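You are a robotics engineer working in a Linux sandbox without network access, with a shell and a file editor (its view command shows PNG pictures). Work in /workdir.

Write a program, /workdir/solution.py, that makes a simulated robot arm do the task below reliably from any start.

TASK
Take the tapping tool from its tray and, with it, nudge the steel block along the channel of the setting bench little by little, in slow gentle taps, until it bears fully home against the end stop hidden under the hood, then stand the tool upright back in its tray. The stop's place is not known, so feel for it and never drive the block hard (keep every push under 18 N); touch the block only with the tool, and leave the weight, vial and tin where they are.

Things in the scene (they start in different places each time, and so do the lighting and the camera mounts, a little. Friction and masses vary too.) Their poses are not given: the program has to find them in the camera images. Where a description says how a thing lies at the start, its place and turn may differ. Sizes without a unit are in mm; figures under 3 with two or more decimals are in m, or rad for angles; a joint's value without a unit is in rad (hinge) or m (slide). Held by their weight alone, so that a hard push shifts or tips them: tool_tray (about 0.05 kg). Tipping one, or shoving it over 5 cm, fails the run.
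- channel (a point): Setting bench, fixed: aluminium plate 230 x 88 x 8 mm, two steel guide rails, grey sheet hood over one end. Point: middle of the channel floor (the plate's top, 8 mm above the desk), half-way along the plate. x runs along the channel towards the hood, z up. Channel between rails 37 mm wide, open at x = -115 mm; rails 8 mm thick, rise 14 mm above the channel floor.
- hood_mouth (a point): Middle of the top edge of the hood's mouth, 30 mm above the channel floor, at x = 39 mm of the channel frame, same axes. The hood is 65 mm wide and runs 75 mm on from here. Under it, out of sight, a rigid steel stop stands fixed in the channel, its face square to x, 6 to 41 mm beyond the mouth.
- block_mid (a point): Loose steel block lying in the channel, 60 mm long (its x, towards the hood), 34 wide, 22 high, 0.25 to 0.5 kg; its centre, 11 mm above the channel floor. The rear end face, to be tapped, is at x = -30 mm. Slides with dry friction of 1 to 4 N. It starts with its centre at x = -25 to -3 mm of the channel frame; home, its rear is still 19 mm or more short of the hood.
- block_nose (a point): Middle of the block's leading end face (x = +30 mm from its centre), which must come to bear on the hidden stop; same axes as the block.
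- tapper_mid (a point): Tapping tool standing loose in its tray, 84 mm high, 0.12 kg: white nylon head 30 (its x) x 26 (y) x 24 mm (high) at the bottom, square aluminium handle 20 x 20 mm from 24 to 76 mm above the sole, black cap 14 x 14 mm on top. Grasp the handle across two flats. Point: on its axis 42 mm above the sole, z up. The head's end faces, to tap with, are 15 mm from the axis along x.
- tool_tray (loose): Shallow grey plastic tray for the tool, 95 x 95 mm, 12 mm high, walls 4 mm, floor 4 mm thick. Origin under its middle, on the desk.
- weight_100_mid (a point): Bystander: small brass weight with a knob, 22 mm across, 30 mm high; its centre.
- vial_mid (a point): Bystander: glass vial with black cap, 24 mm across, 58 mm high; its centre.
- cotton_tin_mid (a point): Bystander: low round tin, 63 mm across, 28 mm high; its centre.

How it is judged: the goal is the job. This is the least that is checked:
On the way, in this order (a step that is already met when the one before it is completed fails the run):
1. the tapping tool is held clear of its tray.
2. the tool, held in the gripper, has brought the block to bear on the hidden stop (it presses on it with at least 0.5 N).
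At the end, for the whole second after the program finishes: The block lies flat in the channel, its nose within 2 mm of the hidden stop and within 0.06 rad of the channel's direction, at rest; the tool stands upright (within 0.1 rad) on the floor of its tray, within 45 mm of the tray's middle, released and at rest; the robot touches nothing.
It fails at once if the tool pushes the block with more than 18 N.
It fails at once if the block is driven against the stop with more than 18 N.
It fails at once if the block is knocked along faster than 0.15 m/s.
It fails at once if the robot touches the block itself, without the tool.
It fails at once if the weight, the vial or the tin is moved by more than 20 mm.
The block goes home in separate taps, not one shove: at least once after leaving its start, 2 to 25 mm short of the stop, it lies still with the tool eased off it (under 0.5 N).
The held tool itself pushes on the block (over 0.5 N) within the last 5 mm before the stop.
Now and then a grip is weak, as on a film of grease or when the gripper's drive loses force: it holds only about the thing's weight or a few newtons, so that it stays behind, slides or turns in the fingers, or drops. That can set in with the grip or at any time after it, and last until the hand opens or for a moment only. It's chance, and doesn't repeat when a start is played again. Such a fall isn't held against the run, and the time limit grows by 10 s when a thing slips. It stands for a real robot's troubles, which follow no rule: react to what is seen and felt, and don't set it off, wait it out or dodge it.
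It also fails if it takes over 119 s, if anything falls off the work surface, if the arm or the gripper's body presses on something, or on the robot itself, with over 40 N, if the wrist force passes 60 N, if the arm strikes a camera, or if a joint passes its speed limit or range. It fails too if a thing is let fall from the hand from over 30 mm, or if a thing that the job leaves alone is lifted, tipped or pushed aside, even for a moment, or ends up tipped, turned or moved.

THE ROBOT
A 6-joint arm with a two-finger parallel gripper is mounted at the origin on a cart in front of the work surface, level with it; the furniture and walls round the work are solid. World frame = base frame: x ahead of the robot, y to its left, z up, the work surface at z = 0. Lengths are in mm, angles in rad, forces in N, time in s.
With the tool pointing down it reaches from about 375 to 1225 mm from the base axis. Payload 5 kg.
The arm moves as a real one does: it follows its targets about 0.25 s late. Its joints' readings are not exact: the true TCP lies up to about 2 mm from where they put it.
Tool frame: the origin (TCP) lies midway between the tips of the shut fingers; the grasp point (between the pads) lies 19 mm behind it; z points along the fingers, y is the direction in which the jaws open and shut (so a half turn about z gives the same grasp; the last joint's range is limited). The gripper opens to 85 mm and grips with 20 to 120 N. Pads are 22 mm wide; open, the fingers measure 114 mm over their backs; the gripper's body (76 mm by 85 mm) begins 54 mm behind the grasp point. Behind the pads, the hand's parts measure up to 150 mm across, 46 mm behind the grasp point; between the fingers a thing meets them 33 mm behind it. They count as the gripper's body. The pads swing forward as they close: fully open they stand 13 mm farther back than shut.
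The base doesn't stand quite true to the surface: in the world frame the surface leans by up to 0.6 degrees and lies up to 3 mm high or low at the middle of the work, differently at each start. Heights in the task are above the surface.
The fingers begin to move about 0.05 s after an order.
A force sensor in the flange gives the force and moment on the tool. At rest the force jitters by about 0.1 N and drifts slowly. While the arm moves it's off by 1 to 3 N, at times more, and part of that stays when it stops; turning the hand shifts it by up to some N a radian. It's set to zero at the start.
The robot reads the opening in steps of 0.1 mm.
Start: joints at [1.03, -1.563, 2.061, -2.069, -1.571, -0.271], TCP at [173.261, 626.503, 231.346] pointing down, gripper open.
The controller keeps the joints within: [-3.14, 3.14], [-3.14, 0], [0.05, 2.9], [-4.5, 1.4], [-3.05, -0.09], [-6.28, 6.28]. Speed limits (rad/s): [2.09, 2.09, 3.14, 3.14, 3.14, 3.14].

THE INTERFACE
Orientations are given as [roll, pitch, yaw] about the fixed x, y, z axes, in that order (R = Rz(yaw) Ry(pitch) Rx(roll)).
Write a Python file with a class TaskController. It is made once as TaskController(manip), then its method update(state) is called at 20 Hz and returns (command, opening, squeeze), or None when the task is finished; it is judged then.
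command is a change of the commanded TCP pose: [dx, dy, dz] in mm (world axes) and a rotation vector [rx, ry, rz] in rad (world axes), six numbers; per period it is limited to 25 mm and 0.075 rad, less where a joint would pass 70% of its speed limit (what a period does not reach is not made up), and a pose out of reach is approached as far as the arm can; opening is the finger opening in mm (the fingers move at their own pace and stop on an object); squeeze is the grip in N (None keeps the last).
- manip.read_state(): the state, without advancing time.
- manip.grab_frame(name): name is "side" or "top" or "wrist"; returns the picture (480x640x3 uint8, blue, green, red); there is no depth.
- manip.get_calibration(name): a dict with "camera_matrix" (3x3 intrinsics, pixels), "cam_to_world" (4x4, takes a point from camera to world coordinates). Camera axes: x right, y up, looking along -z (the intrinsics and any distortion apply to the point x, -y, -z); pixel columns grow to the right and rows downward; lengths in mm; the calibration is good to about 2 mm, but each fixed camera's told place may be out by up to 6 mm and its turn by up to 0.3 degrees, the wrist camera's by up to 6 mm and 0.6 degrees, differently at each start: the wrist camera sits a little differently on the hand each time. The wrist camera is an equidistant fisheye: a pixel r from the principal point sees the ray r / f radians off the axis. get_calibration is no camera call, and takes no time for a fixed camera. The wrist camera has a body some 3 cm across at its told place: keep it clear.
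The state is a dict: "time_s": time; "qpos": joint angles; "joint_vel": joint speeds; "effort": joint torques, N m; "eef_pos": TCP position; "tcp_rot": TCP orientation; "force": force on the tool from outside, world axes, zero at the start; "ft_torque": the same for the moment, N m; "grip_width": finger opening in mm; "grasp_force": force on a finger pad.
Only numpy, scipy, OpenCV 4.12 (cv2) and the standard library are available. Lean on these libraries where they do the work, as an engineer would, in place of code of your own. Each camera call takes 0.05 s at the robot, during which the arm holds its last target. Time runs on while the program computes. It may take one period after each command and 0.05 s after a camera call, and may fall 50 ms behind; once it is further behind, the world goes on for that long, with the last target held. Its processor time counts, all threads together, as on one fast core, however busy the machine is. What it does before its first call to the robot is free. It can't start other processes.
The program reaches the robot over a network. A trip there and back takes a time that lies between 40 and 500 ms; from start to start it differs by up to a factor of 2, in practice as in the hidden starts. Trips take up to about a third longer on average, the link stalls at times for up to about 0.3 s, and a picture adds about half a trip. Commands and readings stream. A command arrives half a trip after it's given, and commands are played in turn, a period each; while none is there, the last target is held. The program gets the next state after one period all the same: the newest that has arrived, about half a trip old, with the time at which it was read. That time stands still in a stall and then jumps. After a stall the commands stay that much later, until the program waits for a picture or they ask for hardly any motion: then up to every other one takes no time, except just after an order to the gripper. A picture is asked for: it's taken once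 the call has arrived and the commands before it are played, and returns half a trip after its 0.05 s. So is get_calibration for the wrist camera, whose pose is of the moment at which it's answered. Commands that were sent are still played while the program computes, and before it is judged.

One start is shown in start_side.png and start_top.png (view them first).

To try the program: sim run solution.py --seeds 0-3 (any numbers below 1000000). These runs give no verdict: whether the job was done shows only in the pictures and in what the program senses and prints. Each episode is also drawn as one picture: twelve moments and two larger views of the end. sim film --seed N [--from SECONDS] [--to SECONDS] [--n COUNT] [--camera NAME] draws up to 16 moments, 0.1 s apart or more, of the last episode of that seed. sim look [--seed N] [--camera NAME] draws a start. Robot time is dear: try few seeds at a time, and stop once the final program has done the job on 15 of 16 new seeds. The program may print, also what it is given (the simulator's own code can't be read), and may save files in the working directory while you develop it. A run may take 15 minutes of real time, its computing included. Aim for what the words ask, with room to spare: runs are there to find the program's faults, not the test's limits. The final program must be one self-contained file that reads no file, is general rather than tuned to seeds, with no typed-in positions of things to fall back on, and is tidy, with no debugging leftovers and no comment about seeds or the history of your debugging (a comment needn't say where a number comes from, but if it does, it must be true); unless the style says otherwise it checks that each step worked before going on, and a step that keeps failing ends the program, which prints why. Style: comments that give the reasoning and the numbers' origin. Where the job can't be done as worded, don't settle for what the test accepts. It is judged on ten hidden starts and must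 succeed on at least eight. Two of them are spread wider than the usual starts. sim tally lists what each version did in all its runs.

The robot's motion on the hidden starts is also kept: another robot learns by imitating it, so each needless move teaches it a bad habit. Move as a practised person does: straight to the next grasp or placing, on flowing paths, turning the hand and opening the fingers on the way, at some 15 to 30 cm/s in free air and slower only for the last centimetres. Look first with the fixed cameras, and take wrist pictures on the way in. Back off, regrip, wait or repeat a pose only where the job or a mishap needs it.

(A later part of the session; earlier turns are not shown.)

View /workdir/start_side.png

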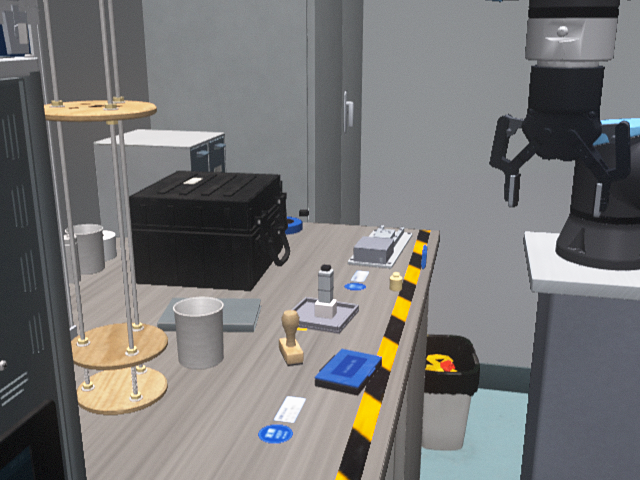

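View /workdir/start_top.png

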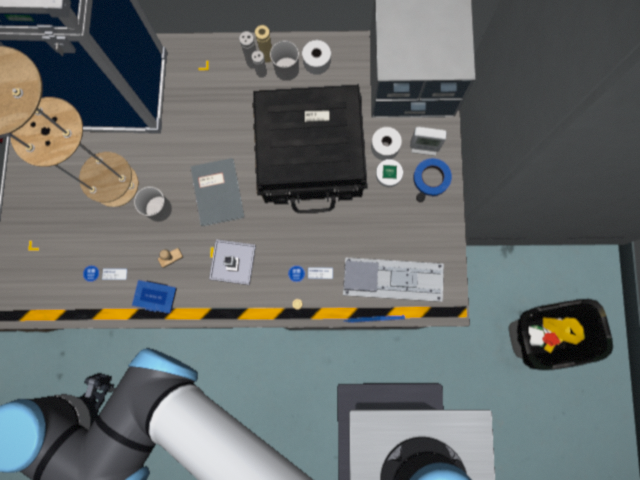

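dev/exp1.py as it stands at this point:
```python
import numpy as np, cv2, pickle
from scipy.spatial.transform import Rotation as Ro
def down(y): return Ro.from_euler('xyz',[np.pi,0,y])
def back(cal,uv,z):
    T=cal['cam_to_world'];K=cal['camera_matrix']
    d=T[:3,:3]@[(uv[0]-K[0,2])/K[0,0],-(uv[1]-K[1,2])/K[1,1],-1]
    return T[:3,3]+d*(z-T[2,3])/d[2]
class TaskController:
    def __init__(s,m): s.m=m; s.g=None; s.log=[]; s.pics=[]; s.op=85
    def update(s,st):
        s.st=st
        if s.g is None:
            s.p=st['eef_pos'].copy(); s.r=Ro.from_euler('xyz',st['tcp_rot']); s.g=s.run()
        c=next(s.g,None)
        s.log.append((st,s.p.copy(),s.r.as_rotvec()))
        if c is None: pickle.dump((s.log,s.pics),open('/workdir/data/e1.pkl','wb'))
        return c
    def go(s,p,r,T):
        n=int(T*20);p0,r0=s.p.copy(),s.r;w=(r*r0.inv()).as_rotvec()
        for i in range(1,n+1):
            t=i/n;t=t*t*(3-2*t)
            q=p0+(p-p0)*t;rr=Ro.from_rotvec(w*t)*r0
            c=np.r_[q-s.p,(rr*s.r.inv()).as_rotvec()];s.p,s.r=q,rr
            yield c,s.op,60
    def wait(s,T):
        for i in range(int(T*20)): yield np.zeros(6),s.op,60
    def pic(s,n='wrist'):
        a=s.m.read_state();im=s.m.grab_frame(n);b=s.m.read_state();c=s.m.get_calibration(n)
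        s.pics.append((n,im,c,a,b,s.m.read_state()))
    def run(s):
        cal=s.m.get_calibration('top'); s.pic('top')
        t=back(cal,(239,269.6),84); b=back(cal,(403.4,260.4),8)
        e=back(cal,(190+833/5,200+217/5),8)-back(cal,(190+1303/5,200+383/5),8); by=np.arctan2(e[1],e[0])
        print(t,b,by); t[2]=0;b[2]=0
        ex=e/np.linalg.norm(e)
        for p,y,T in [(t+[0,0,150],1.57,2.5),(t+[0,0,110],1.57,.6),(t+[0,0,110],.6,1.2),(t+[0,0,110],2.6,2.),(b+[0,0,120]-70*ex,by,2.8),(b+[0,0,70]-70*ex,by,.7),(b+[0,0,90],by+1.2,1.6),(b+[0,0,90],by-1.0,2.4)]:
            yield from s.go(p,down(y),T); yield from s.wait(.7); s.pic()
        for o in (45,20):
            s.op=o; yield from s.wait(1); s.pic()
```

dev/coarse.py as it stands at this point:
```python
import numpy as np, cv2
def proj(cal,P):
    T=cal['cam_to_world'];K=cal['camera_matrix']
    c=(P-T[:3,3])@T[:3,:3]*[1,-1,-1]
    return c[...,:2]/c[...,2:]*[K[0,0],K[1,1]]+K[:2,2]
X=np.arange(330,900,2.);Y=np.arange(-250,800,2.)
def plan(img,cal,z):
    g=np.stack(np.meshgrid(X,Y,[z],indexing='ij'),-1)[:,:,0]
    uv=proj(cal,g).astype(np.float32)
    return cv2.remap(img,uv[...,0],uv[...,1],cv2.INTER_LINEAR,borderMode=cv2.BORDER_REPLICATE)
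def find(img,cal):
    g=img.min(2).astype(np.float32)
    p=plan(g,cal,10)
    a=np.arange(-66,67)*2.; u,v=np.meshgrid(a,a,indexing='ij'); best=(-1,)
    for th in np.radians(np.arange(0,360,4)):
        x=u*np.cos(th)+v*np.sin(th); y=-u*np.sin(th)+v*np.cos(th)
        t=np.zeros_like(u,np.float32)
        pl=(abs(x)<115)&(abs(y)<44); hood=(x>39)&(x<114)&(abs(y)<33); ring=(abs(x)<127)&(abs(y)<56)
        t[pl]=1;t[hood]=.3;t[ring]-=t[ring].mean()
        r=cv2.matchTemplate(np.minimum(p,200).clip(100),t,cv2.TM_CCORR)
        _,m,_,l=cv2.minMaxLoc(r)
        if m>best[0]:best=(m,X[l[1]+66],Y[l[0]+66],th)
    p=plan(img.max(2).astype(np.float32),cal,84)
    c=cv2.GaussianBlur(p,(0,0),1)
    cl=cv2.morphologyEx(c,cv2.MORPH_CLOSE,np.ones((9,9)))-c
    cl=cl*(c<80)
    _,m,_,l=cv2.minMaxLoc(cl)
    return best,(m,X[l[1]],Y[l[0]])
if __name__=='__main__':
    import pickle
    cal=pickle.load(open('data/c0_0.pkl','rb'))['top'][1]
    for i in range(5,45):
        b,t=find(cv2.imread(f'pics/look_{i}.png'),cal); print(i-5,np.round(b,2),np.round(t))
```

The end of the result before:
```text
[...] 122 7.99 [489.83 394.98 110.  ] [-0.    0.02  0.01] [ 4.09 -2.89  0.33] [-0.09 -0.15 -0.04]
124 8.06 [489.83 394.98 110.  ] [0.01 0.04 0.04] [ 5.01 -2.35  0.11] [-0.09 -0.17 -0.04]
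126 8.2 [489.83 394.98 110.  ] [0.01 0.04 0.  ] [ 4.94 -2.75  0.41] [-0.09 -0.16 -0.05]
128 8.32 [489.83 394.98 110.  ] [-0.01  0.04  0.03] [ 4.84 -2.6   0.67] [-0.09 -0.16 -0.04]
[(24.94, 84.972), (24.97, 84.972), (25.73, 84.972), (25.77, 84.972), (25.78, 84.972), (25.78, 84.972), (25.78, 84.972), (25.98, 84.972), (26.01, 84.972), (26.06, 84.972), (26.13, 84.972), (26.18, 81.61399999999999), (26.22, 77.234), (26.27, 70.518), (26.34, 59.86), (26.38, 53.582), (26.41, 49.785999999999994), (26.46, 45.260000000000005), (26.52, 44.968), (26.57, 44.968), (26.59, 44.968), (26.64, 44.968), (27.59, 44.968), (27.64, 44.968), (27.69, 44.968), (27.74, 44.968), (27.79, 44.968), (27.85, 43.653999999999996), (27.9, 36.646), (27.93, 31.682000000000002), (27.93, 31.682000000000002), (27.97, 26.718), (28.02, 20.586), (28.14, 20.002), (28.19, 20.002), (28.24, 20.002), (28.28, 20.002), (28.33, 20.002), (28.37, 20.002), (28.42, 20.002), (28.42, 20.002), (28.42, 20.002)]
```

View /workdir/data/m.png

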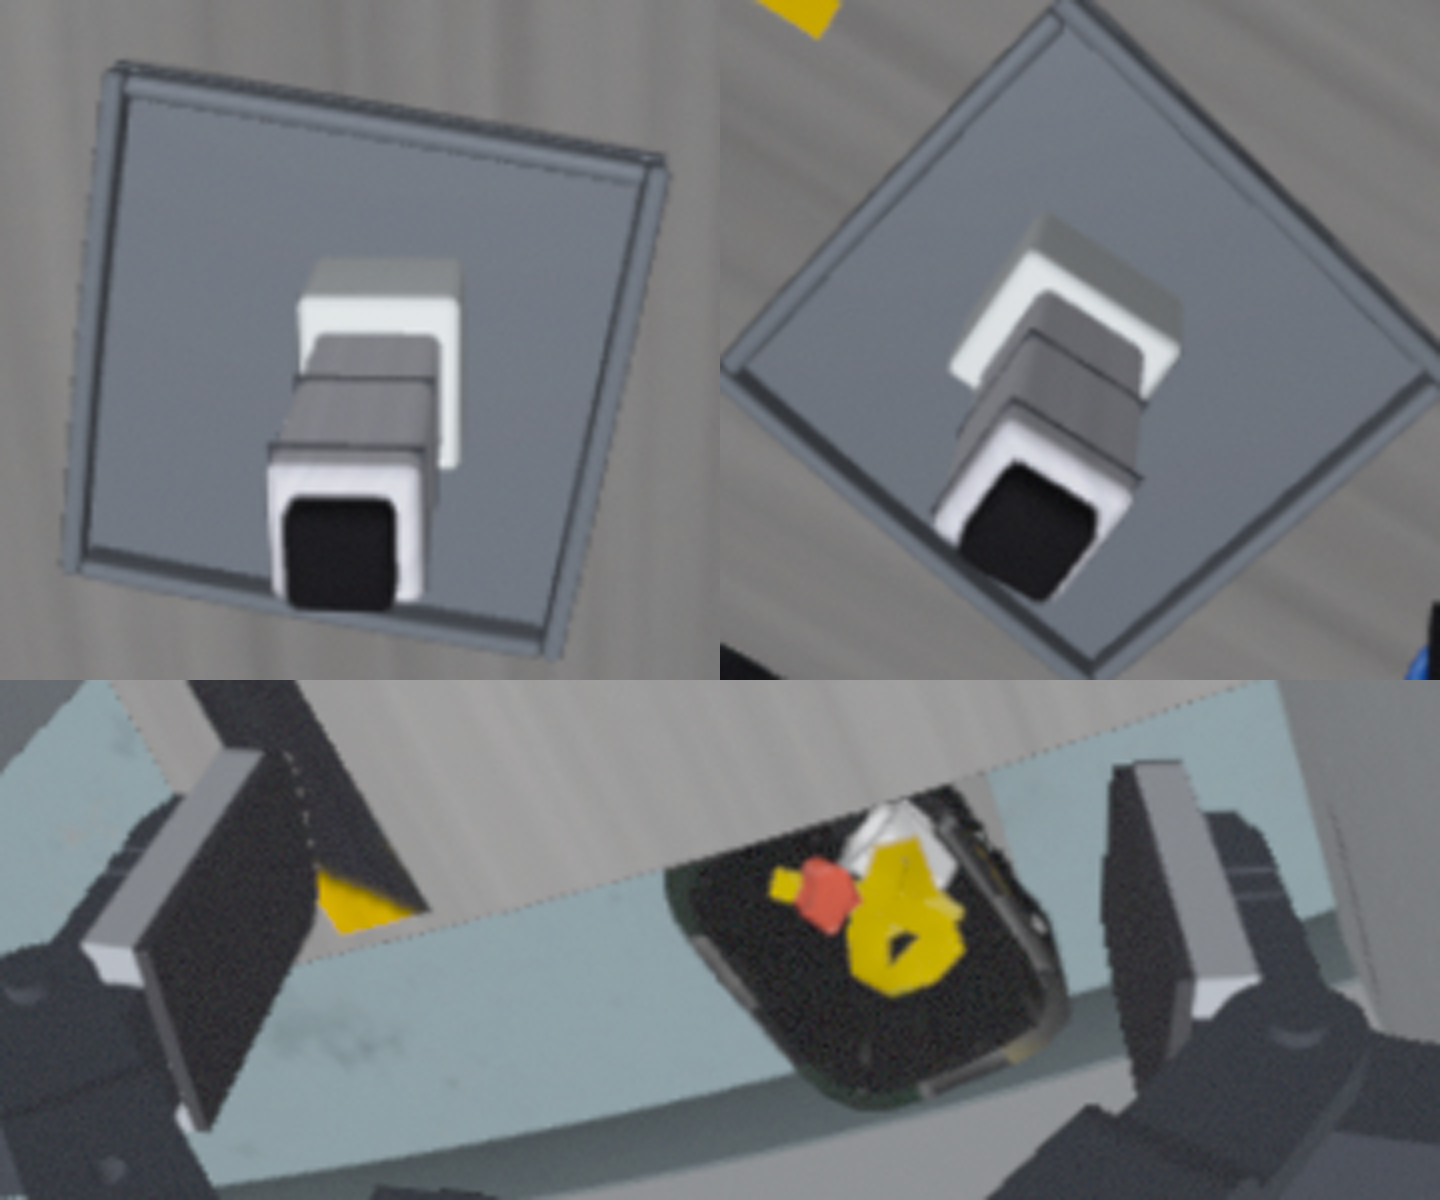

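```bash
cd /workdir; cat > dev/vis.py <<'E'
import cv2
import numpy as np
from scipy.ndimage import map_coordinates
from scipy.optimize import least_squares
from scipy.spatial.transform import Rotation

cv2.setNumThreads(1)
inv = np.linalg.inv
X, Y, Z = np.eye(3)

def pose(p=(0, 0, 0), rotvec=(0, 0, 0)):
    T = np.eye(4)
    T[:3, :3] = Rotation.from_rotvec(rotvec).as_matrix()
    T[:3, 3] = p
    return T

def apply(T, points):
    return points @ T[:3, :3].T + T[:3, 3]

def yaw_of(T):
    return np.arctan2(T[1, 0], T[0, 0])

class Model:
    def __init__(self, boxes, spacing):
        b = np.array(boxes, float)
        self.lo, self.hi, self.tone = b[:, 0:6:2], b[:, 1:6:2], b[:, 6]
        points, tangents = [], []
        for lo, hi in zip(self.lo, self.hi):
            for a in range(3):
                length = hi[a] - lo[a]
                if length < 2:
                    continue
                n = max(1, int(length / spacing))
                along = lo[a] + length * (np.arange(n) + 0.5) / n
                i, j = (a + 1) % 3, (a + 2) % 3
                for u in (lo[i], hi[i])[int(hi[i]-lo[i] < .5):]:
                    for v in (lo[j], hi[j])[int(hi[j]-lo[j] < .5):]:
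                        p = np.empty((n, 3))
                        p[:, a], p[:, i], p[:, j] = along, u, v
                        points.append(p)
                        tangents.append(np.tile(np.eye(3)[a], (n, 1)))
        self.points, self.tangents = np.vstack(points), np.vstack(tangents)

    def cast(self, T, eye, rays):
        o, d = apply(inv(T), eye), rays @ T[:3, :3] + 1e-12
        a, b = (self.lo - o).T[:,None,:] / d.T[:,:,None], (self.hi - o).T[:,None,:] / d.T[:,:,None]
        near = np.minimum(a, b)
        enter = near.max(0)
        enter[(enter > np.maximum(a, b).min(0)) | (enter < 0)] = np.inf
        k, box = np.arange(len(d)), enter.argmin(1)
        axis = near[:, k, box].argmax(0)
        up = -np.sign(d[k, axis]) * T[2, axis]
        return enter[k, box], self.tone[box] * (0.55 + 0.45 * up.clip(0))

class View:
    def __init__(self, image, K, T, fisheye):
        self.image = image
        self.grey = cv2.GaussianBlur(image.astype(np.float32).mean(2), (0, 0), 0.7)
        self.f, self.c, self.T, self.fisheye = np.diag(K)[:2], K[:2, 2], T, fisheye

    def project(self, points):
        c = (points - self.T[:3, 3]) @ self.T[:3, :3] * [1, -1, -1]
        r = np.hypot(c[..., :1], c[..., 1:2]) + 1e-9
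        scale = np.arctan2(r, c[..., 2:]) / r if self.fisheye else 1 / c[..., 2:]
        return c[..., :2] * scale * self.f + self.c

    def rays(self, pixels):
        m = (pixels - self.c) / self.f
        r = np.hypot(m[:, :1], m[:, 1:]) + 1e-9
        d = np.c_[m, r / np.tan(r) if self.fisheye else np.ones_like(r)] * [1, -1, -1]
        return d / np.linalg.norm(d, axis=1, keepdims=True) @ self.T[:3, :3].T

    def render(self, scene, pixels, ground=115):
        rays = self.rays(pixels)
        depth, shade = np.full(len(rays), np.inf), np.full(len(rays), float(ground))
        for model, T in scene:
            d, s = model.cast(T, self.T[:3, 3], rays)
            shade, depth = np.where(d < depth, s, shade), np.minimum(d, depth)
        return depth, shade

    def sample(self, pixels):
        return map_coordinates(self.grey, [pixels[..., 1], pixels[..., 0]], order=1, mode="nearest")

    def edges(self, model, T, others=()):
        scene = [(model, T), *others]
        P = apply(T, model.points)
        uv = self.project(P)
        t = self.project(apply(T, model.points + model.tangents)) - uv
        n = t[:, ::-1] * [1, -1] / (np.linalg.norm(t, axis=1, keepdims=True) + 1e-9)
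        seen = (uv > 4).all(1) & (uv < [635, 475]).all(1)
        seen &= self.render(scene, uv)[0] > np.linalg.norm(P - self.T[:3, 3], axis=1) - 0.7
        p, uv, n = model.points[seen], uv[seen], n[seen]
        step = self.render(scene, uv + 0.7*n)[1] - self.render(scene, uv - 0.7*n)[1]
        clear = abs(step) > 35
        return p[clear], uv[clear], (n * np.sign(step)[:, None])[clear]

    def contrast(self, uv, n):
        rise = self.sample(uv + n) - self.sample(uv - n)
        return np.tanh(rise / 25).mean(-1)

    def match(self, uv, n, reach):
        s = np.arange(-reach - 1, reach + 1.01, 0.5)
        g = self.sample(uv[:, None] + s[:, None] * n[:, None])
        rise, s = g[:, 2:] - g[:, :-2], s[1:-1]
        i = (rise / (1 + (s / reach) ** 2))[:, 1:-1].argmax(1) + 1
        k = np.arange(len(uv))
        # climb to the unweighted peak
        for _ in range(2):
            i = (i + (rise[k, i+1] > rise[k, i]).astype(int) - (rise[k, i-1] > rise[k, i])).clip(1, len(s)-2)
        a, b, c = rise[k, i - 1], rise[k, i], rise[k, i + 1]
        found = (b > 4) & (b >= a) & (b >= c)
        at = s[i] + 0.25 * (a - c) / np.minimum(a - 2 * b + c, -1e-6)
        return uv + at[:, None] * n, found

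    def fit(self, model, T0, sigma, others=(), reaches=(4, 2.5, 1.5), start=None):
        sigma = np.array(sigma, float)
        free = sigma > 0
        def moved(x):
            d = np.zeros(6)
            d[free] = x * sigma[free]
            return T0 @ pose(d[:3], d[3:])
        x = np.zeros(free.sum())
        for reach in reaches:
            p, uv, n = self.edges(model, moved(x), others)
            if len(p) < 8:
                return T0, 0.0
            hit, found = self.match(uv, n, reach)
            def residual(x):
                e = ((self.project(apply(moved(x), p[found])) - hit[found]) * n[found]).sum(1) / (reach / 3)
                return np.r_[np.sign(e) * np.sqrt(np.log1p(e * e)), x * 0.5]
            x = least_squares(residual, x, method="lm", max_nfev=8*(len(x)+1), xtol=1e-3, ftol=1e-3).x
        T = moved(x)
        return T, self.contrast(self.project(apply(T, p)), n)

    def search(self, model, guesses, shifts, others=()):
        best = (-np.inf, None)
        for T in guesses:
            p, uv, n = self.edges(model, T, others)
            if len(p) < 8: continue
            k = max(1, len(p) // 80)
            score = self.contrast(self.project(apply(T, p[::k]) + shifts[:, None]), n[::k])
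            i = score.argmax()
            if score[i] > best[0]:
                best = (score[i], pose(shifts[i]) @ T)
        return best[1], best[0]

def grid(reach, step):
    a = np.arange(-reach, reach + step / 2, step)
    return np.stack(np.meshgrid(a, a, [0.0]), -1).reshape(-1, 3)

def draw(v, items, roi=None, k=3):
    im = cv2.resize(v.image, None, fx=k, fy=k, interpolation=cv2.INTER_CUBIC)
    for i,(m,T) in enumerate(items):
        p,uv,n = v.edges(m,T,items[:i]+items[i+1:])
        for q in uv: cv2.circle(im, tuple(np.round(((q+.5)*k-.5)*16).astype(int)), 20, [(0,0,255),(0,255,0),(255,0,0),(0,255,255)][i%4], -1, cv2.LINE_AA, 4)
    if roi: im = im[roi[1]*k:roi[3]*k, roi[0]*k:roi[2]*k]
    return im
E
cat > dev/t1.py <<'E'
import sys; sys.path.insert(0,'dev')
from vis import *
import pickle,time
np.set_printoptions(precision=2,suppress=True,linewidth=200)
l,p=pickle.load(open('data/e1.pkl','rb'))
B=Model([(-115,115,-44,44,-8,0,205),(-115,114,18.5,26.5,0,14,150),(-115,114,-26.5,-18.5,0,14,150),(39,114,-32.5,32.5,0,30,125)],6)
ims=[]
for n,im,cal,a,b,d in p[5:9]:
    v=View(im,cal['camera_matrix'],cal['cam_to_world'],True)
    t=time.time()
    T,s=v.search(B,[pose([522,28,8],Z*(1.227+d)) for d in(-.03,0,.03)],grid(16,2))
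    t1=time.time()
    T,q=v.fit(B,T,[10,10,10,.02,.02,.05],reaches=(5,4,2.5,1.5))
    print(s,q,T[:3,3],Rotation.from_matrix(T[:3,:3]).as_euler('xyz',True),t1-t,time.time()-t1)
    ims.append(draw(v,[(B,T)],k=2)[:760,200:1100])
    bh=cv2.morphologyEx(v.grey,cv2.MORPH_BLACKHAT,cv2.getStructuringElement(cv2.MORPH_ELLIPSE,(17,17)))
    nn,lab,st,c=cv2.connectedComponentsWithStats(((bh>40)&(v.grey<105)).astype(np.uint8))
    for s_,q in zip(st[1:],c[1:]):
        if 35<s_[4]<200:
            o=apply(inv(T),v.T[:3,3]);d=v.rays(q[None])[0]@T[:3,:3]
            w=o+d*(14-o[2])/d[2]
            z=0 if abs(w[1])>29 else 14 if abs(w[1])>16 else 22
            w=o+d*(z-o[2])/d[2]
            if abs(w[0])<120 and abs(w[1])<45: print('   ',w,2*np.sqrt(s_[4]/np.pi)*np.linalg.norm(w-o)/371,s_[2:4])
cv2.imwrite('data/m.png',np.vstack([np.hstack(ims[:2]),np.hstack(ims[2:])]))
E
python3 dev/t1.py
```

View /workdir/data/m.png

```text
0.63607484 0.7922348 [521.49  25.4    8.91] [ 0.63  0.74 70.95] 0.011184453964233398 0.013616323471069336
    [27.33 17.86 14.  ] 6.736483997282913 [ 3 41]
    [ 24.31 -22.91  14.  ] 4.899292509029021 [8 7]
    [24.14 22.52 14.  ] 5.081559271214222 [8 8]
    [-20.23   9.12  22.  ] 5.0743059970329 [8 8]
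    [-20.35  -9.06  22.  ] 4.940699931479937 [8 7]
    [-31.17  22.53  14.  ] 5.321854570365453 [8 8]
    [-31.36 -22.9   14.  ] 5.246672707837197 [8 8]
    [-71.    17.64  14.  ] 8.906490365662977 [ 7 78]
    [-86.38  22.35  14.  ] 5.244921703517638 [7 7]
    [-86.46 -22.79  14.  ] 5.119313736344707 [7 8]
    [-107.28   37.37    0.  ] 6.464695319762718 [9 8]
    [-107.3   -37.93    0.  ] 6.633741310534359 [9 8]
0.55219 0.73961663 [521.76  25.64   9.  ] [ 0.61  0.59 70.97] 0.011690378189086914 0.01267242431640625
    [ 41.31 -31.5    0.  ] 4.558437077358575 [9 7]
    [41.45 33.22  0.  ] 5.516013024409392 [15  7]
    [ 24.42 -22.82  14.  ] 5.60341833917831 [11 11]
    [24.41 22.86 14.  ] 5.741748263999165 [11 10]
    [-20.28  -9.13  22.  ] 5.63339779032802 [12 11]
    [-20.2    9.13  22.  ] 5.547728095316792 [11 11]
    [-31.21 -22.83  14.  ] 5.782100012153204 [11 11]
    [-31.21  22.64  14.  ] 5.790424673604586 [11 11]
    [-32.22  -0.77  22.  ] 4.795495284533089 [38  2]
    [-86.65 -22.89  14.  ] 5.73213908438897 [10 10]
    [-86.63  22.49  14.  ] 5.7261318561563455 [10  9]
    [-107.34   37.62    0.  ] 6.999547801731071 [11 11]
    [-107.49  -37.94    0.  ] 6.939625709167435 [12 10]
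0.5379553 0.7274027 [526.58  27.45   9.58] [ 0.06  0.49 71.  ] 0.01110219955444336 0.013125419616699219
    [106.79  37.69   0.  ] 7.127485541006357 [11 11]
    [24.84 22.46 14.  ] 5.670947896001027 [ 9 10]
    [-107.47   37.65    0.  ] 6.952214283940069 [ 9 10]
    [-19.58   9.03  22.  ] 5.575691419450713 [10  9]
    [-86.16  22.49  14.  ] 5.581559155126449 [8 8]
    [-31.8    1.09  22.  ] 4.563376779581347 [15 27]
    [ 24.83 -23.09  14.  ] 5.6406491506186125 [9 9]
    [-19.76  -9.26  22.  ] 5.600029913624975 [9 9]
    [-30.78 -23.08  14.  ] 5.604589750122241 [9 8]
    [-90.75  -5.15  22.  ] 5.197059853685092 [9 7]
    [-86.5  -23.03  14.  ] 5.398883374892826 [7 7]
    [-107.37  -38.18   -0.  ] 6.770709598448198 [9 9]
0.5611213 0.67424744 [518.42  27.72   9.03] [ 0.22  0.41 71.1 ] 0.011962652206420898 0.012338638305664062
    [106.63 -37.73   0.  ] 7.003565948036451 [11 10]
    [ 23.88 -22.52  14.  ] 5.572501701011908 [10  9]
    [24.14 23.12 14.  ] 5.609169795816127 [9 9]
    [-20.77  -8.91  22.  ] 5.411314988089657 [9 9]
    [-32.76   0.21  22.  ] 4.138477891784124 [17 23]
    [-107.65  -37.6     0.  ] 6.833694598759245 [10  9]
    [-20.56   9.33  22.  ] 5.225921027549391 [9 8]
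    [-86.78 -22.65  14.  ] 5.500280669419249 [9 8]
    [-31.48  23.34  14.  ] 5.120961713373491 [9 7]
```

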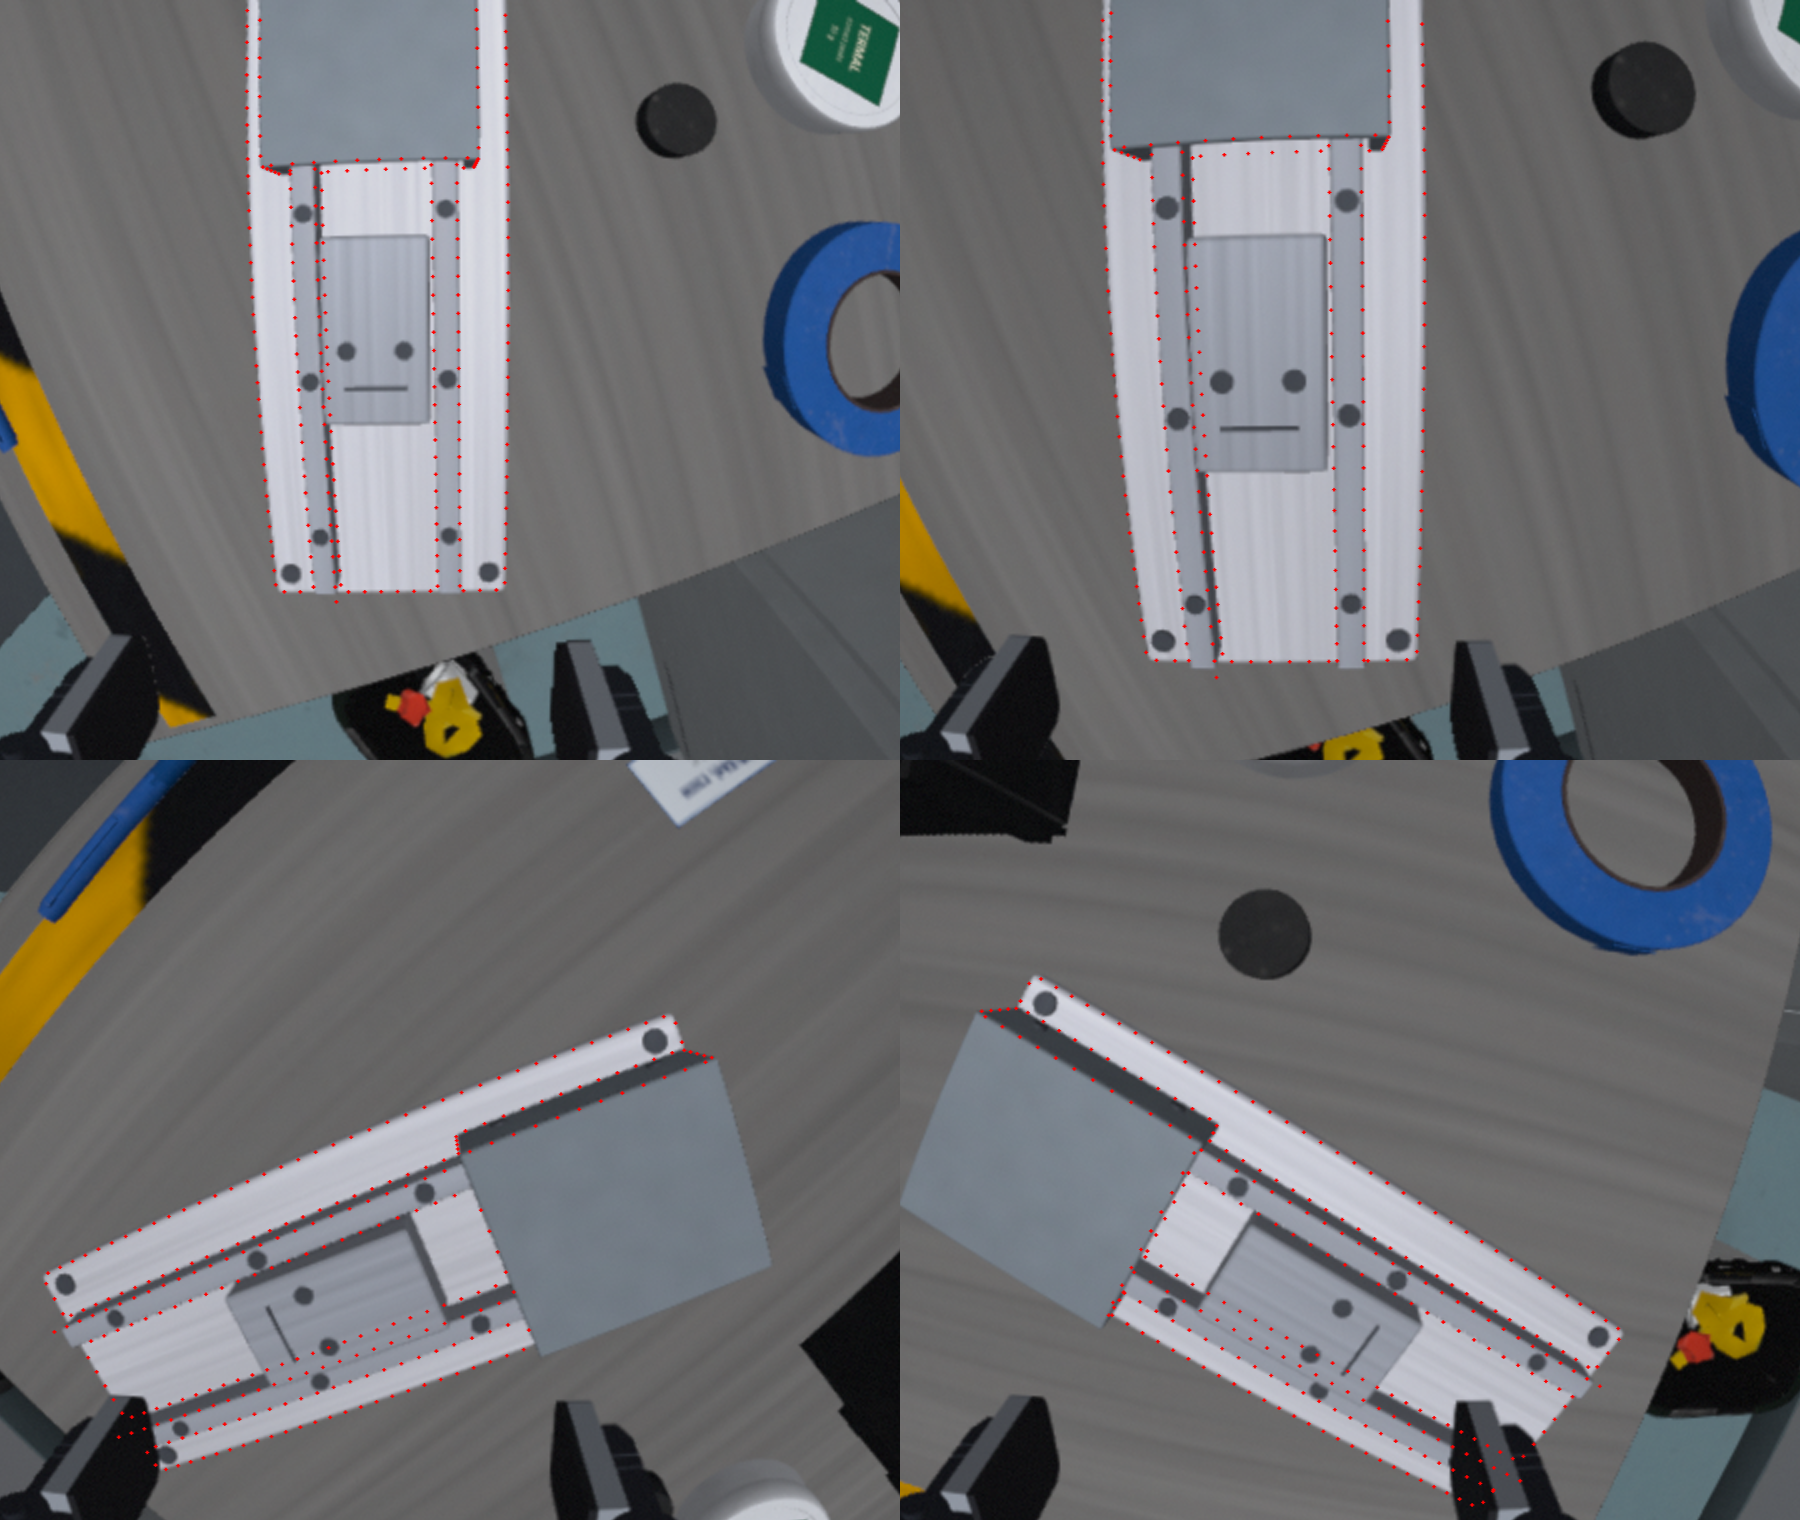

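```bash
cd /workdir; cat > dev/models.py <<'E'
from vis import *
def mirrored(*boxes):
    return [b for x0, x1, y0, y1, *rest in boxes for b in ((x0, x1, y0, y1, *rest), (x0, x1, -y1, -y0, *rest))]
def dot(x, y, z, d):
    return (x - d / 2, x + d / 2, y - d / 2, y + d / 2, z, z + 0.1, 60)
BENCH=Model([(-115,115,-44,44,-8,0,205),(39,114,-32.5,32.5,28.5,30,125),*mirrored((-115,113,18.5,26.5,0,14,160),(39,114,31,32.5,0,28.5,125),
  *[dot(x,22.5,14,6) for x in (-86,-31,24)],*[dot(x,37.5,0,7) for x in (-107,107)])],6)
BLOCK=Model([(-30,30,-17,17,0,22,165),*mirrored(dot(-8,9,22,6))],6)
TOOL=Model([(-15,15,-13,13,0,24,230),(-10,10,-10,10,24,76,205),(-7,7,-7,7,76,84,25)],3)
E
cat > dev/t2.py <<'E'
import sys; sys.path.insert(0,'dev')
from models import *
import pickle,time
np.set_printoptions(precision=2,suppress=True,linewidth=200)
l,p=pickle.load(open('data/e1.pkl','rb'))
def tcp(s): return pose(s['eef_pos'],Rotation.from_euler('xyz',s['tcp_rot']).as_rotvec())
obs=[]
for n,im,cal,a,b,d in p[5:9]:
    v=View(im,cal['camera_matrix'],cal['cam_to_world'],True)
    T,s=v.search(BENCH,[pose([522,28,8],Z*(1.227+d)) for d in(-.03,0,.03)],grid(16,2))
    T,q=v.fit(BENCH,T,[10,10,10,.02,.02,.05],[(Model([(-30,30,-17,17,0,22,165)],9),T@pose([-12,0,0]))],reaches=(5,4,2.5,1.5))
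    B=T@pose([-12,0,0])
    B,q2=v.fit(Model([(-30,30,-17,17,0,22,165)],4),B,[5,1,0,0,0,.02],[(BENCH,T)],reaches=(6,3,2))
    B2,q3=v.fit(Model(mirrored(dot(-8,9,22,6)),6),B,[5,1,0,0,0,.02],reaches=(4,3,2)) 
    print(q,T[:3,3],Rotation.from_matrix(T[:3,:3]).as_euler('xyz',True),(inv(T)@B)[:3,3],q2,(inv(T)@B2)[:3,3],q3)
    pp,uv,nn=v.edges(BENCH,T,[(BLOCK,B)]); hit,f=v.match(uv,nn,1.5)
    obs.append((v,tcp(d),pp[f],hit[f],nn[f]))
M0=inv(tcp(d))@cal['cam_to_world']
f0=v.f.copy();c0=v.c.copy()
def res(x,intr):
    o=[]
    for v,H,pp,hit,nn in obs:
        v.T=H@M0@pose(x[:3],x[3:6]); v.f=f0*(1+intr*x[12]); v.c=c0+intr*x[13:15]
        o.append(((v.project(apply(T@pose(x[6:9],x[9:12]),pp))-hit)*nn).sum(1))
    return np.r_[np.concatenate(o),x[:3]/20,x[12:]*.01]
for intr in (1,0):
    r=least_squares(res,np.zeros(15),loss='cauchy',f_scale=.3,args=(intr,),x_scale='jac'); x=r.x
    M=M0@pose(x[:3],x[3:6]); print(M[:3,3]-M0[:3,3],np.degrees(x[3:6]),x[12]*100,x[13:],np.median(abs(r.fun)),(T@pose(x[6:9],x[9:12]))[:3,3])
np.save('data/M.npy',M); np.save('data/B0.npy',T@pose(x[6:9],x[9:12]))
for n,im,cal,a,b,d in p[1:5]:
    v=View(im,cal['camera_matrix'],tcp(d)@M,True)
    T,s=v.search(TOOL,[pose([490,395,4],Z*(1.57+d)) for d in(-.1,0,.1)],grid(16,1.5))
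    for sz in (0,5):
      U,q=v.fit(TOOL,T,[10,10,sz,0,0,.2]); print(s,q,U[:3,3],yaw_of(U))
def pads(w,z): return Model(mirrored((-11,11,w/2,w/2+1.2,z-37.5,z,45),(-11,11,w/2+1.2,w/2+7.5,z-37.5,z,180)),3)
ims=[]
for k,w,z in ((2,85,-13),(6,85,-13),(9,45,-3),(10,20,-1)):
    n,im,cal,a,b,d=p[k]
    H=tcp(d);v=View(im,cal['camera_matrix'],H@M,True)
    v.image=(255*(im/255.)**.6).astype(np.uint8)
    ims.append(draw(v,[(pads(w,z),H)],(100,290,460,430),4))
cv2.imwrite('data/m.png',np.vstack([ims[0],ims[1],ims[3]]))
E
python3 dev/t2.py
```

View /workdir/data/m.png

```text
0.83398664 [521.38  24.94   8.52] [ 0.5   0.5  70.94] [-13.93  -0.39   0.  ] 0.80326635 [-11.77  -0.13  -0.  ] 0.97634375
0.81538075 [521.63  25.21   8.73] [ 0.6   0.41 70.93] [-13.38  -0.47  -0.  ] 0.8548567 [-11.77  -0.04  -0.  ] 0.9747275
0.84462124 [526.57  27.56   9.71] [ 0.29  0.48 70.99] [-13.49   0.03   0.  ] 0.8817871 [-11.64  -0.18   0.  ] 0.9664602
0.80712456 [518.27  27.02   9.41] [ 0.24 -0.36 70.9 ] [-13.39   0.06   0.  ] 0.9223774 [-11.56   0.04   0.  ] 0.9694226
[ 3.37 -1.85  0.34] [ 0.39 -0.17 -0.64] -0.2111662072648212 [ 0.16 -1.17] 0.34546689817443454 [522.35  29.52   9.17]
[ 3.43 -1.83  0.35] [ 0.23 -0.14 -0.63] 0.0 [0. 0.] 0.33810637296649937 [522.36  29.53   8.66]
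0.828956 0.92672366 [486.94 394.9    4.  ] 1.5101078450850454
0.828956 0.94319034 [486.63 393.23  -0.17] 1.5229650531969179
0.7574448 0.89777815 [486.8  394.48   4.  ] 1.5171630958496216
0.7574448 0.90411055 [486.51 393.21   1.57] 1.5249047220856211
0.8063994 0.85705817 [485.9  395.17   4.  ] 1.5726209587633537
0.8063994 0.85945344 [485.34 394.97   2.82] 1.5786104099437717
0.81881386 0.902009 [487.78 394.98   4.  ] 1.5533020594362952
0.81881386 0.91863936 [488.51 394.2    1.67] 1.550076820255587
```

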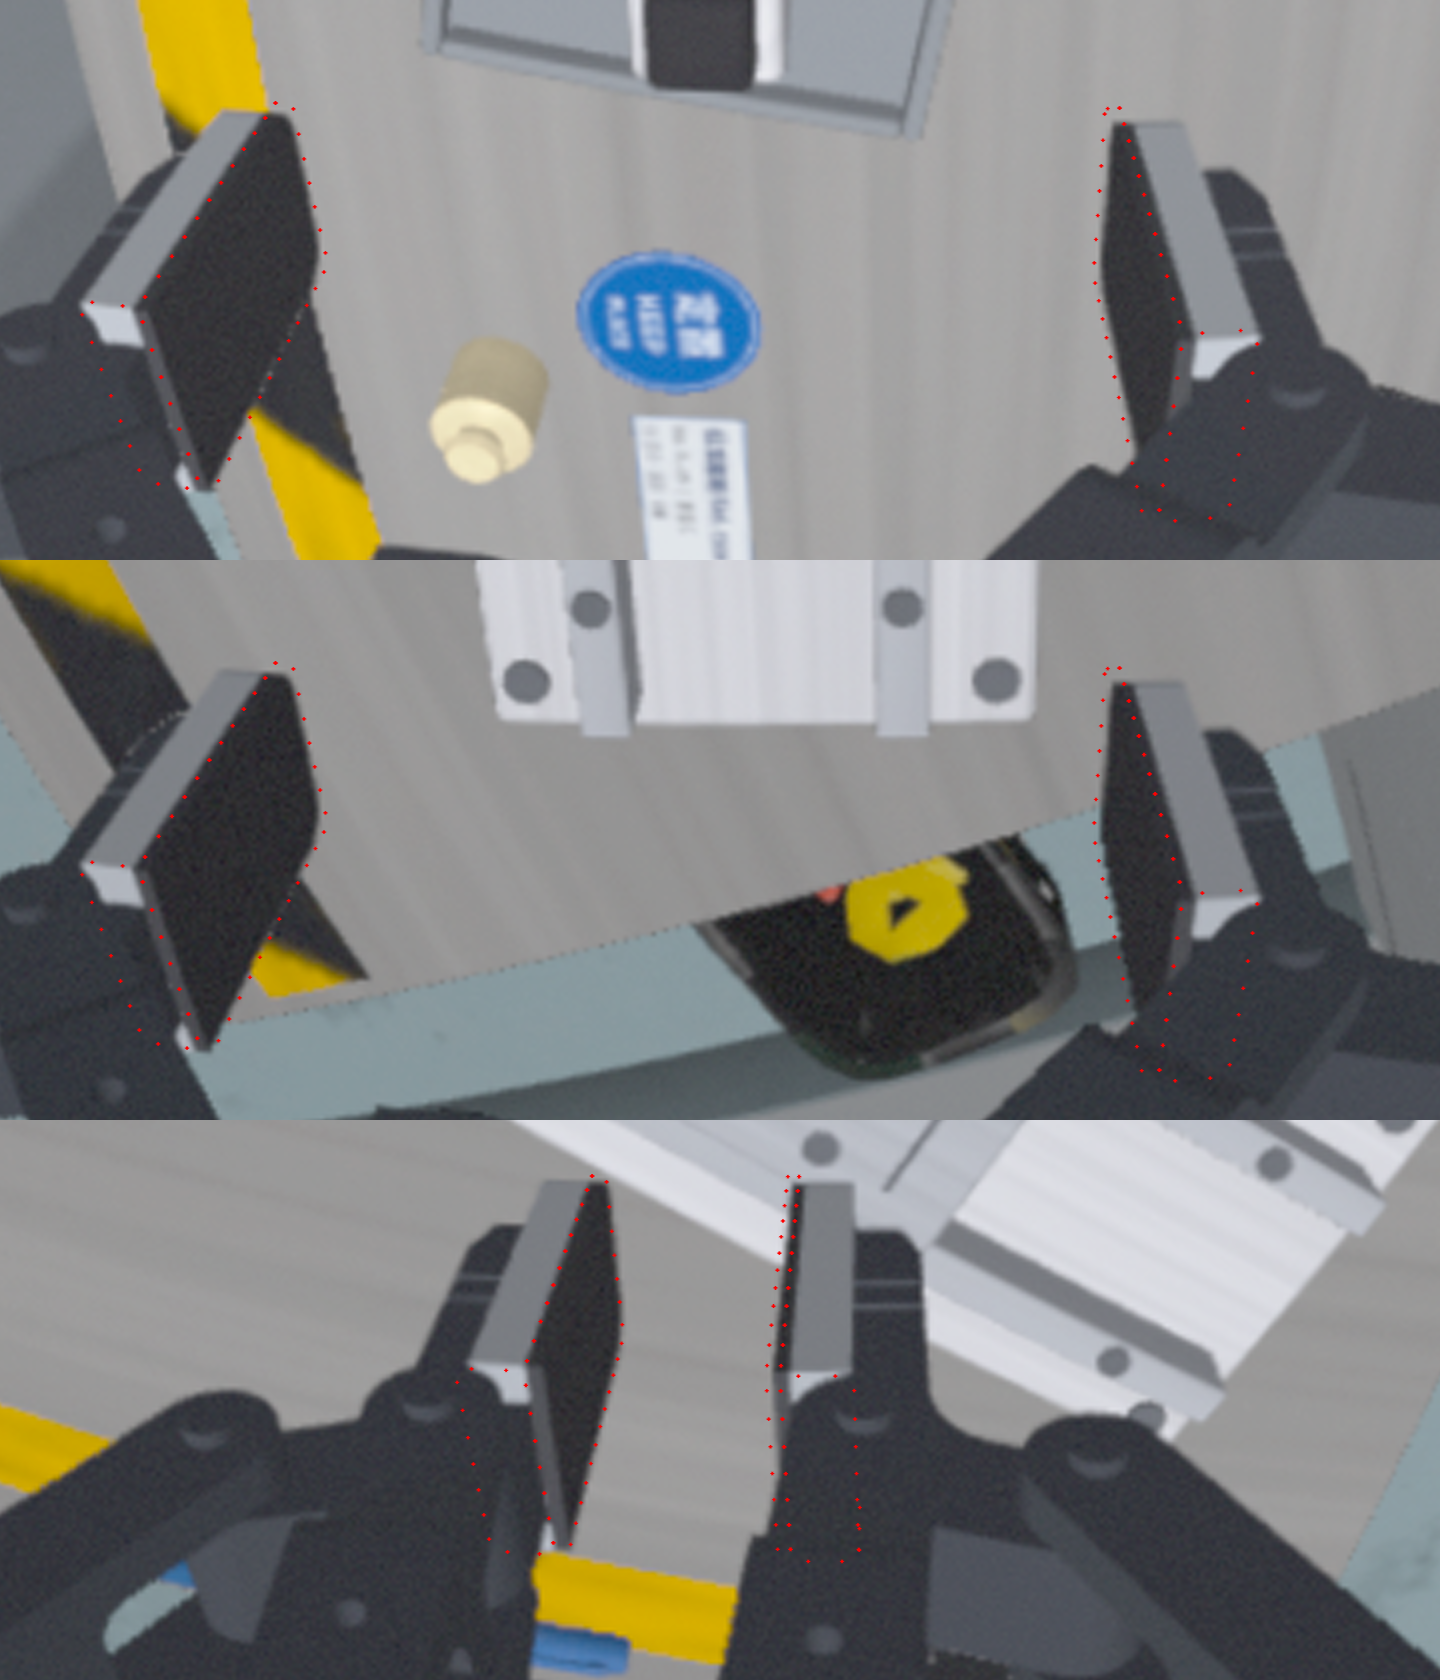

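```bash
cd /workdir; for s in $(seq 0 7); do sim look --seed $s --camera wrist >/dev/null; done
sed -i 's/dot(-8,9,22,6)/dot(-6.5,9,22,6)/' dev/models.py
cat > dev/t3.py <<'E'
import sys; sys.path.insert(0,'dev')
from models import *
import pickle,time
np.set_printoptions(precision=2,suppress=True,linewidth=200)
l,p=pickle.load(open('data/e1.pkl','rb'));M=np.load('data/M.npy')
def tcp(s): return pose(s['eef_pos'],Rotation.from_euler('xyz',s['tcp_rot']).as_rotvec())
def pads(w,z,hx=10.7,g=.3,tip=1.3): return Model(mirrored((-hx,hx,w/2+g,w/2+1.3,z-37.5,z-tip,45),(-hx,hx,w/2+1.3,w/2+7.5,z-37.5,z-tip,180)),2)
def knuck(w,z): return Model(mirrored((-15,5,w/2+2,w/2+30,z-60,z-37.6,45),(-7,7,w/2+7.6,w/2+14,z-37.5,z-8,45)),50)
ims=[]
for n,im,cal,a,b,d in p[1:9]:
    H=tcp(d);M0=inv(H)@cal['cam_to_world']; v=View(im,cal['camera_matrix'],H@M0,True)
    P=pads(85,-13);K=knuck(85,-13)
    t=time.time()
    g3=np.stack(np.meshgrid(*[np.arange(-8,8.1,1)]*2,[-5,0,5]),-1).reshape(-1,3)
    T,s=v.search(P,[H],g3,[(K,H)])
    T,q=v.fit(P,T,[4,4,4,.004,.004,.01],[(K,T)])
    Mx=inv(T)@v.T
    print(s,q,Mx[:3,3]-M[:3,3],np.degrees(Rotation.from_matrix(Mx[:3,:3]@M[:3,:3].T).as_rotvec()),apply(Mx@inv(M),np.array([0,0,90.])),time.time()-t)
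v.image=(255*(im/255.)**.6).astype(np.uint8);ims.append(draw(v,[(P,T),(K,T)],(100,290,460,430),2))
for i in range(45,53):
    im=cv2.imread(f'pics/look_{i}.png');v=View(im,cal['camera_matrix'],H@M0,True)
    T,s=v.search(P,[H],g3,[(K,H)])
    T,q=v.fit(P,T,[4,4,4,.004,.004,.01],[(K,T)])
    Mx=inv(T)@v.T
    print(i-45,s,q,Mx[:3,3]-M0[:3,3],np.degrees(Rotation.from_matrix(Mx[:3,:3]@M0[:3,:3].T).as_rotvec()))
    v.image=(255*(im/255.)**.6).astype(np.uint8);ims.append(draw(v,[(P,T),(K,T)],(100,290,460,430),2))
cv2.imwrite('data/m.png',np.vstack([np.hstack(ims[i:i+2]) for i in (0,2,4,6)]))
E
python3 dev/t3.py
```

View /workdir/data/m.png

```text
0.60202235 0.6830784 [ 2.32 -4.72  1.29] [-0.89 -1.28 -1.46] [-3.3   1.18 89.56] 0.02507472038269043
0.64537084 0.6779166 [ 0.32 -4.01 -0.03] [-0.39 -0.29 -1.67] [-1.4   0.12 89.65] 0.024206161499023438
0.62503076 0.69428545 [ 2.68 -4.52  1.5 ] [-0.97 -1.41 -1.22] [-3.38  1.29 89.58] 0.023431777954101562
0.59855664 0.6741583 [ 0.27 -3.94  0.01] [-0.36 -0.26 -1.66] [-1.32  0.06 89.72] 0.026259183883666992
0.5962945 0.6265874 [ 0.52 -4.12  0.17] [-0.47 -0.41 -1.64] [-1.64  0.3  89.7 ] 0.02404308319091797
0.63353527 0.63989776 [ 0.37 -4.07  0.07] [-0.34 -0.32 -1.77] [-1.48  0.01 89.7 ] 0.024340152740478516
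0.5676311 0.5784099 [ 0.42 -4.28  0.09] [-0.38 -0.32 -1.85] [-1.48  0.09 89.71] 0.023529052734375
0.6248691 0.6460933 [ 0.26 -4.09 -0.11] [-0.38 -0.26 -1.74] [-1.34  0.1  89.62] 0.0247042179107666
0 0.65299827 0.7376067 [ 4.95 -6.24  2.  ] [-1.09 -0.82 -0.81]
1 0.6683903 0.6929404 [4.77 0.73 1.35] [-0.8  -1.09 -0.6 ]
2 0.66834074 0.7196878 [ 7.02 -3.67 -0.12] [-0.37 -1.16 -0.9 ]
3 0.53927803 0.73839027 [ 1.26 -4.1   2.38] [-0.85 -0.77 -0.93]
4 0.6189857 0.65886754 [ 1.42 -3.01 -4.55] [-0.83 -1.02 -0.25]
5 0.63422364 0.7360961 [-1.48 -5.17 -2.65] [-0.75 -1.15 -0.99]
6 0.55285954 0.6961338 [ 2.06 -5.31  4.56] [-0.88 -0.98 -0.62]
7 0.68979084 0.6689451 [ 2.42 -0.86  1.62] [-0.62 -1.07 -0.36]
```

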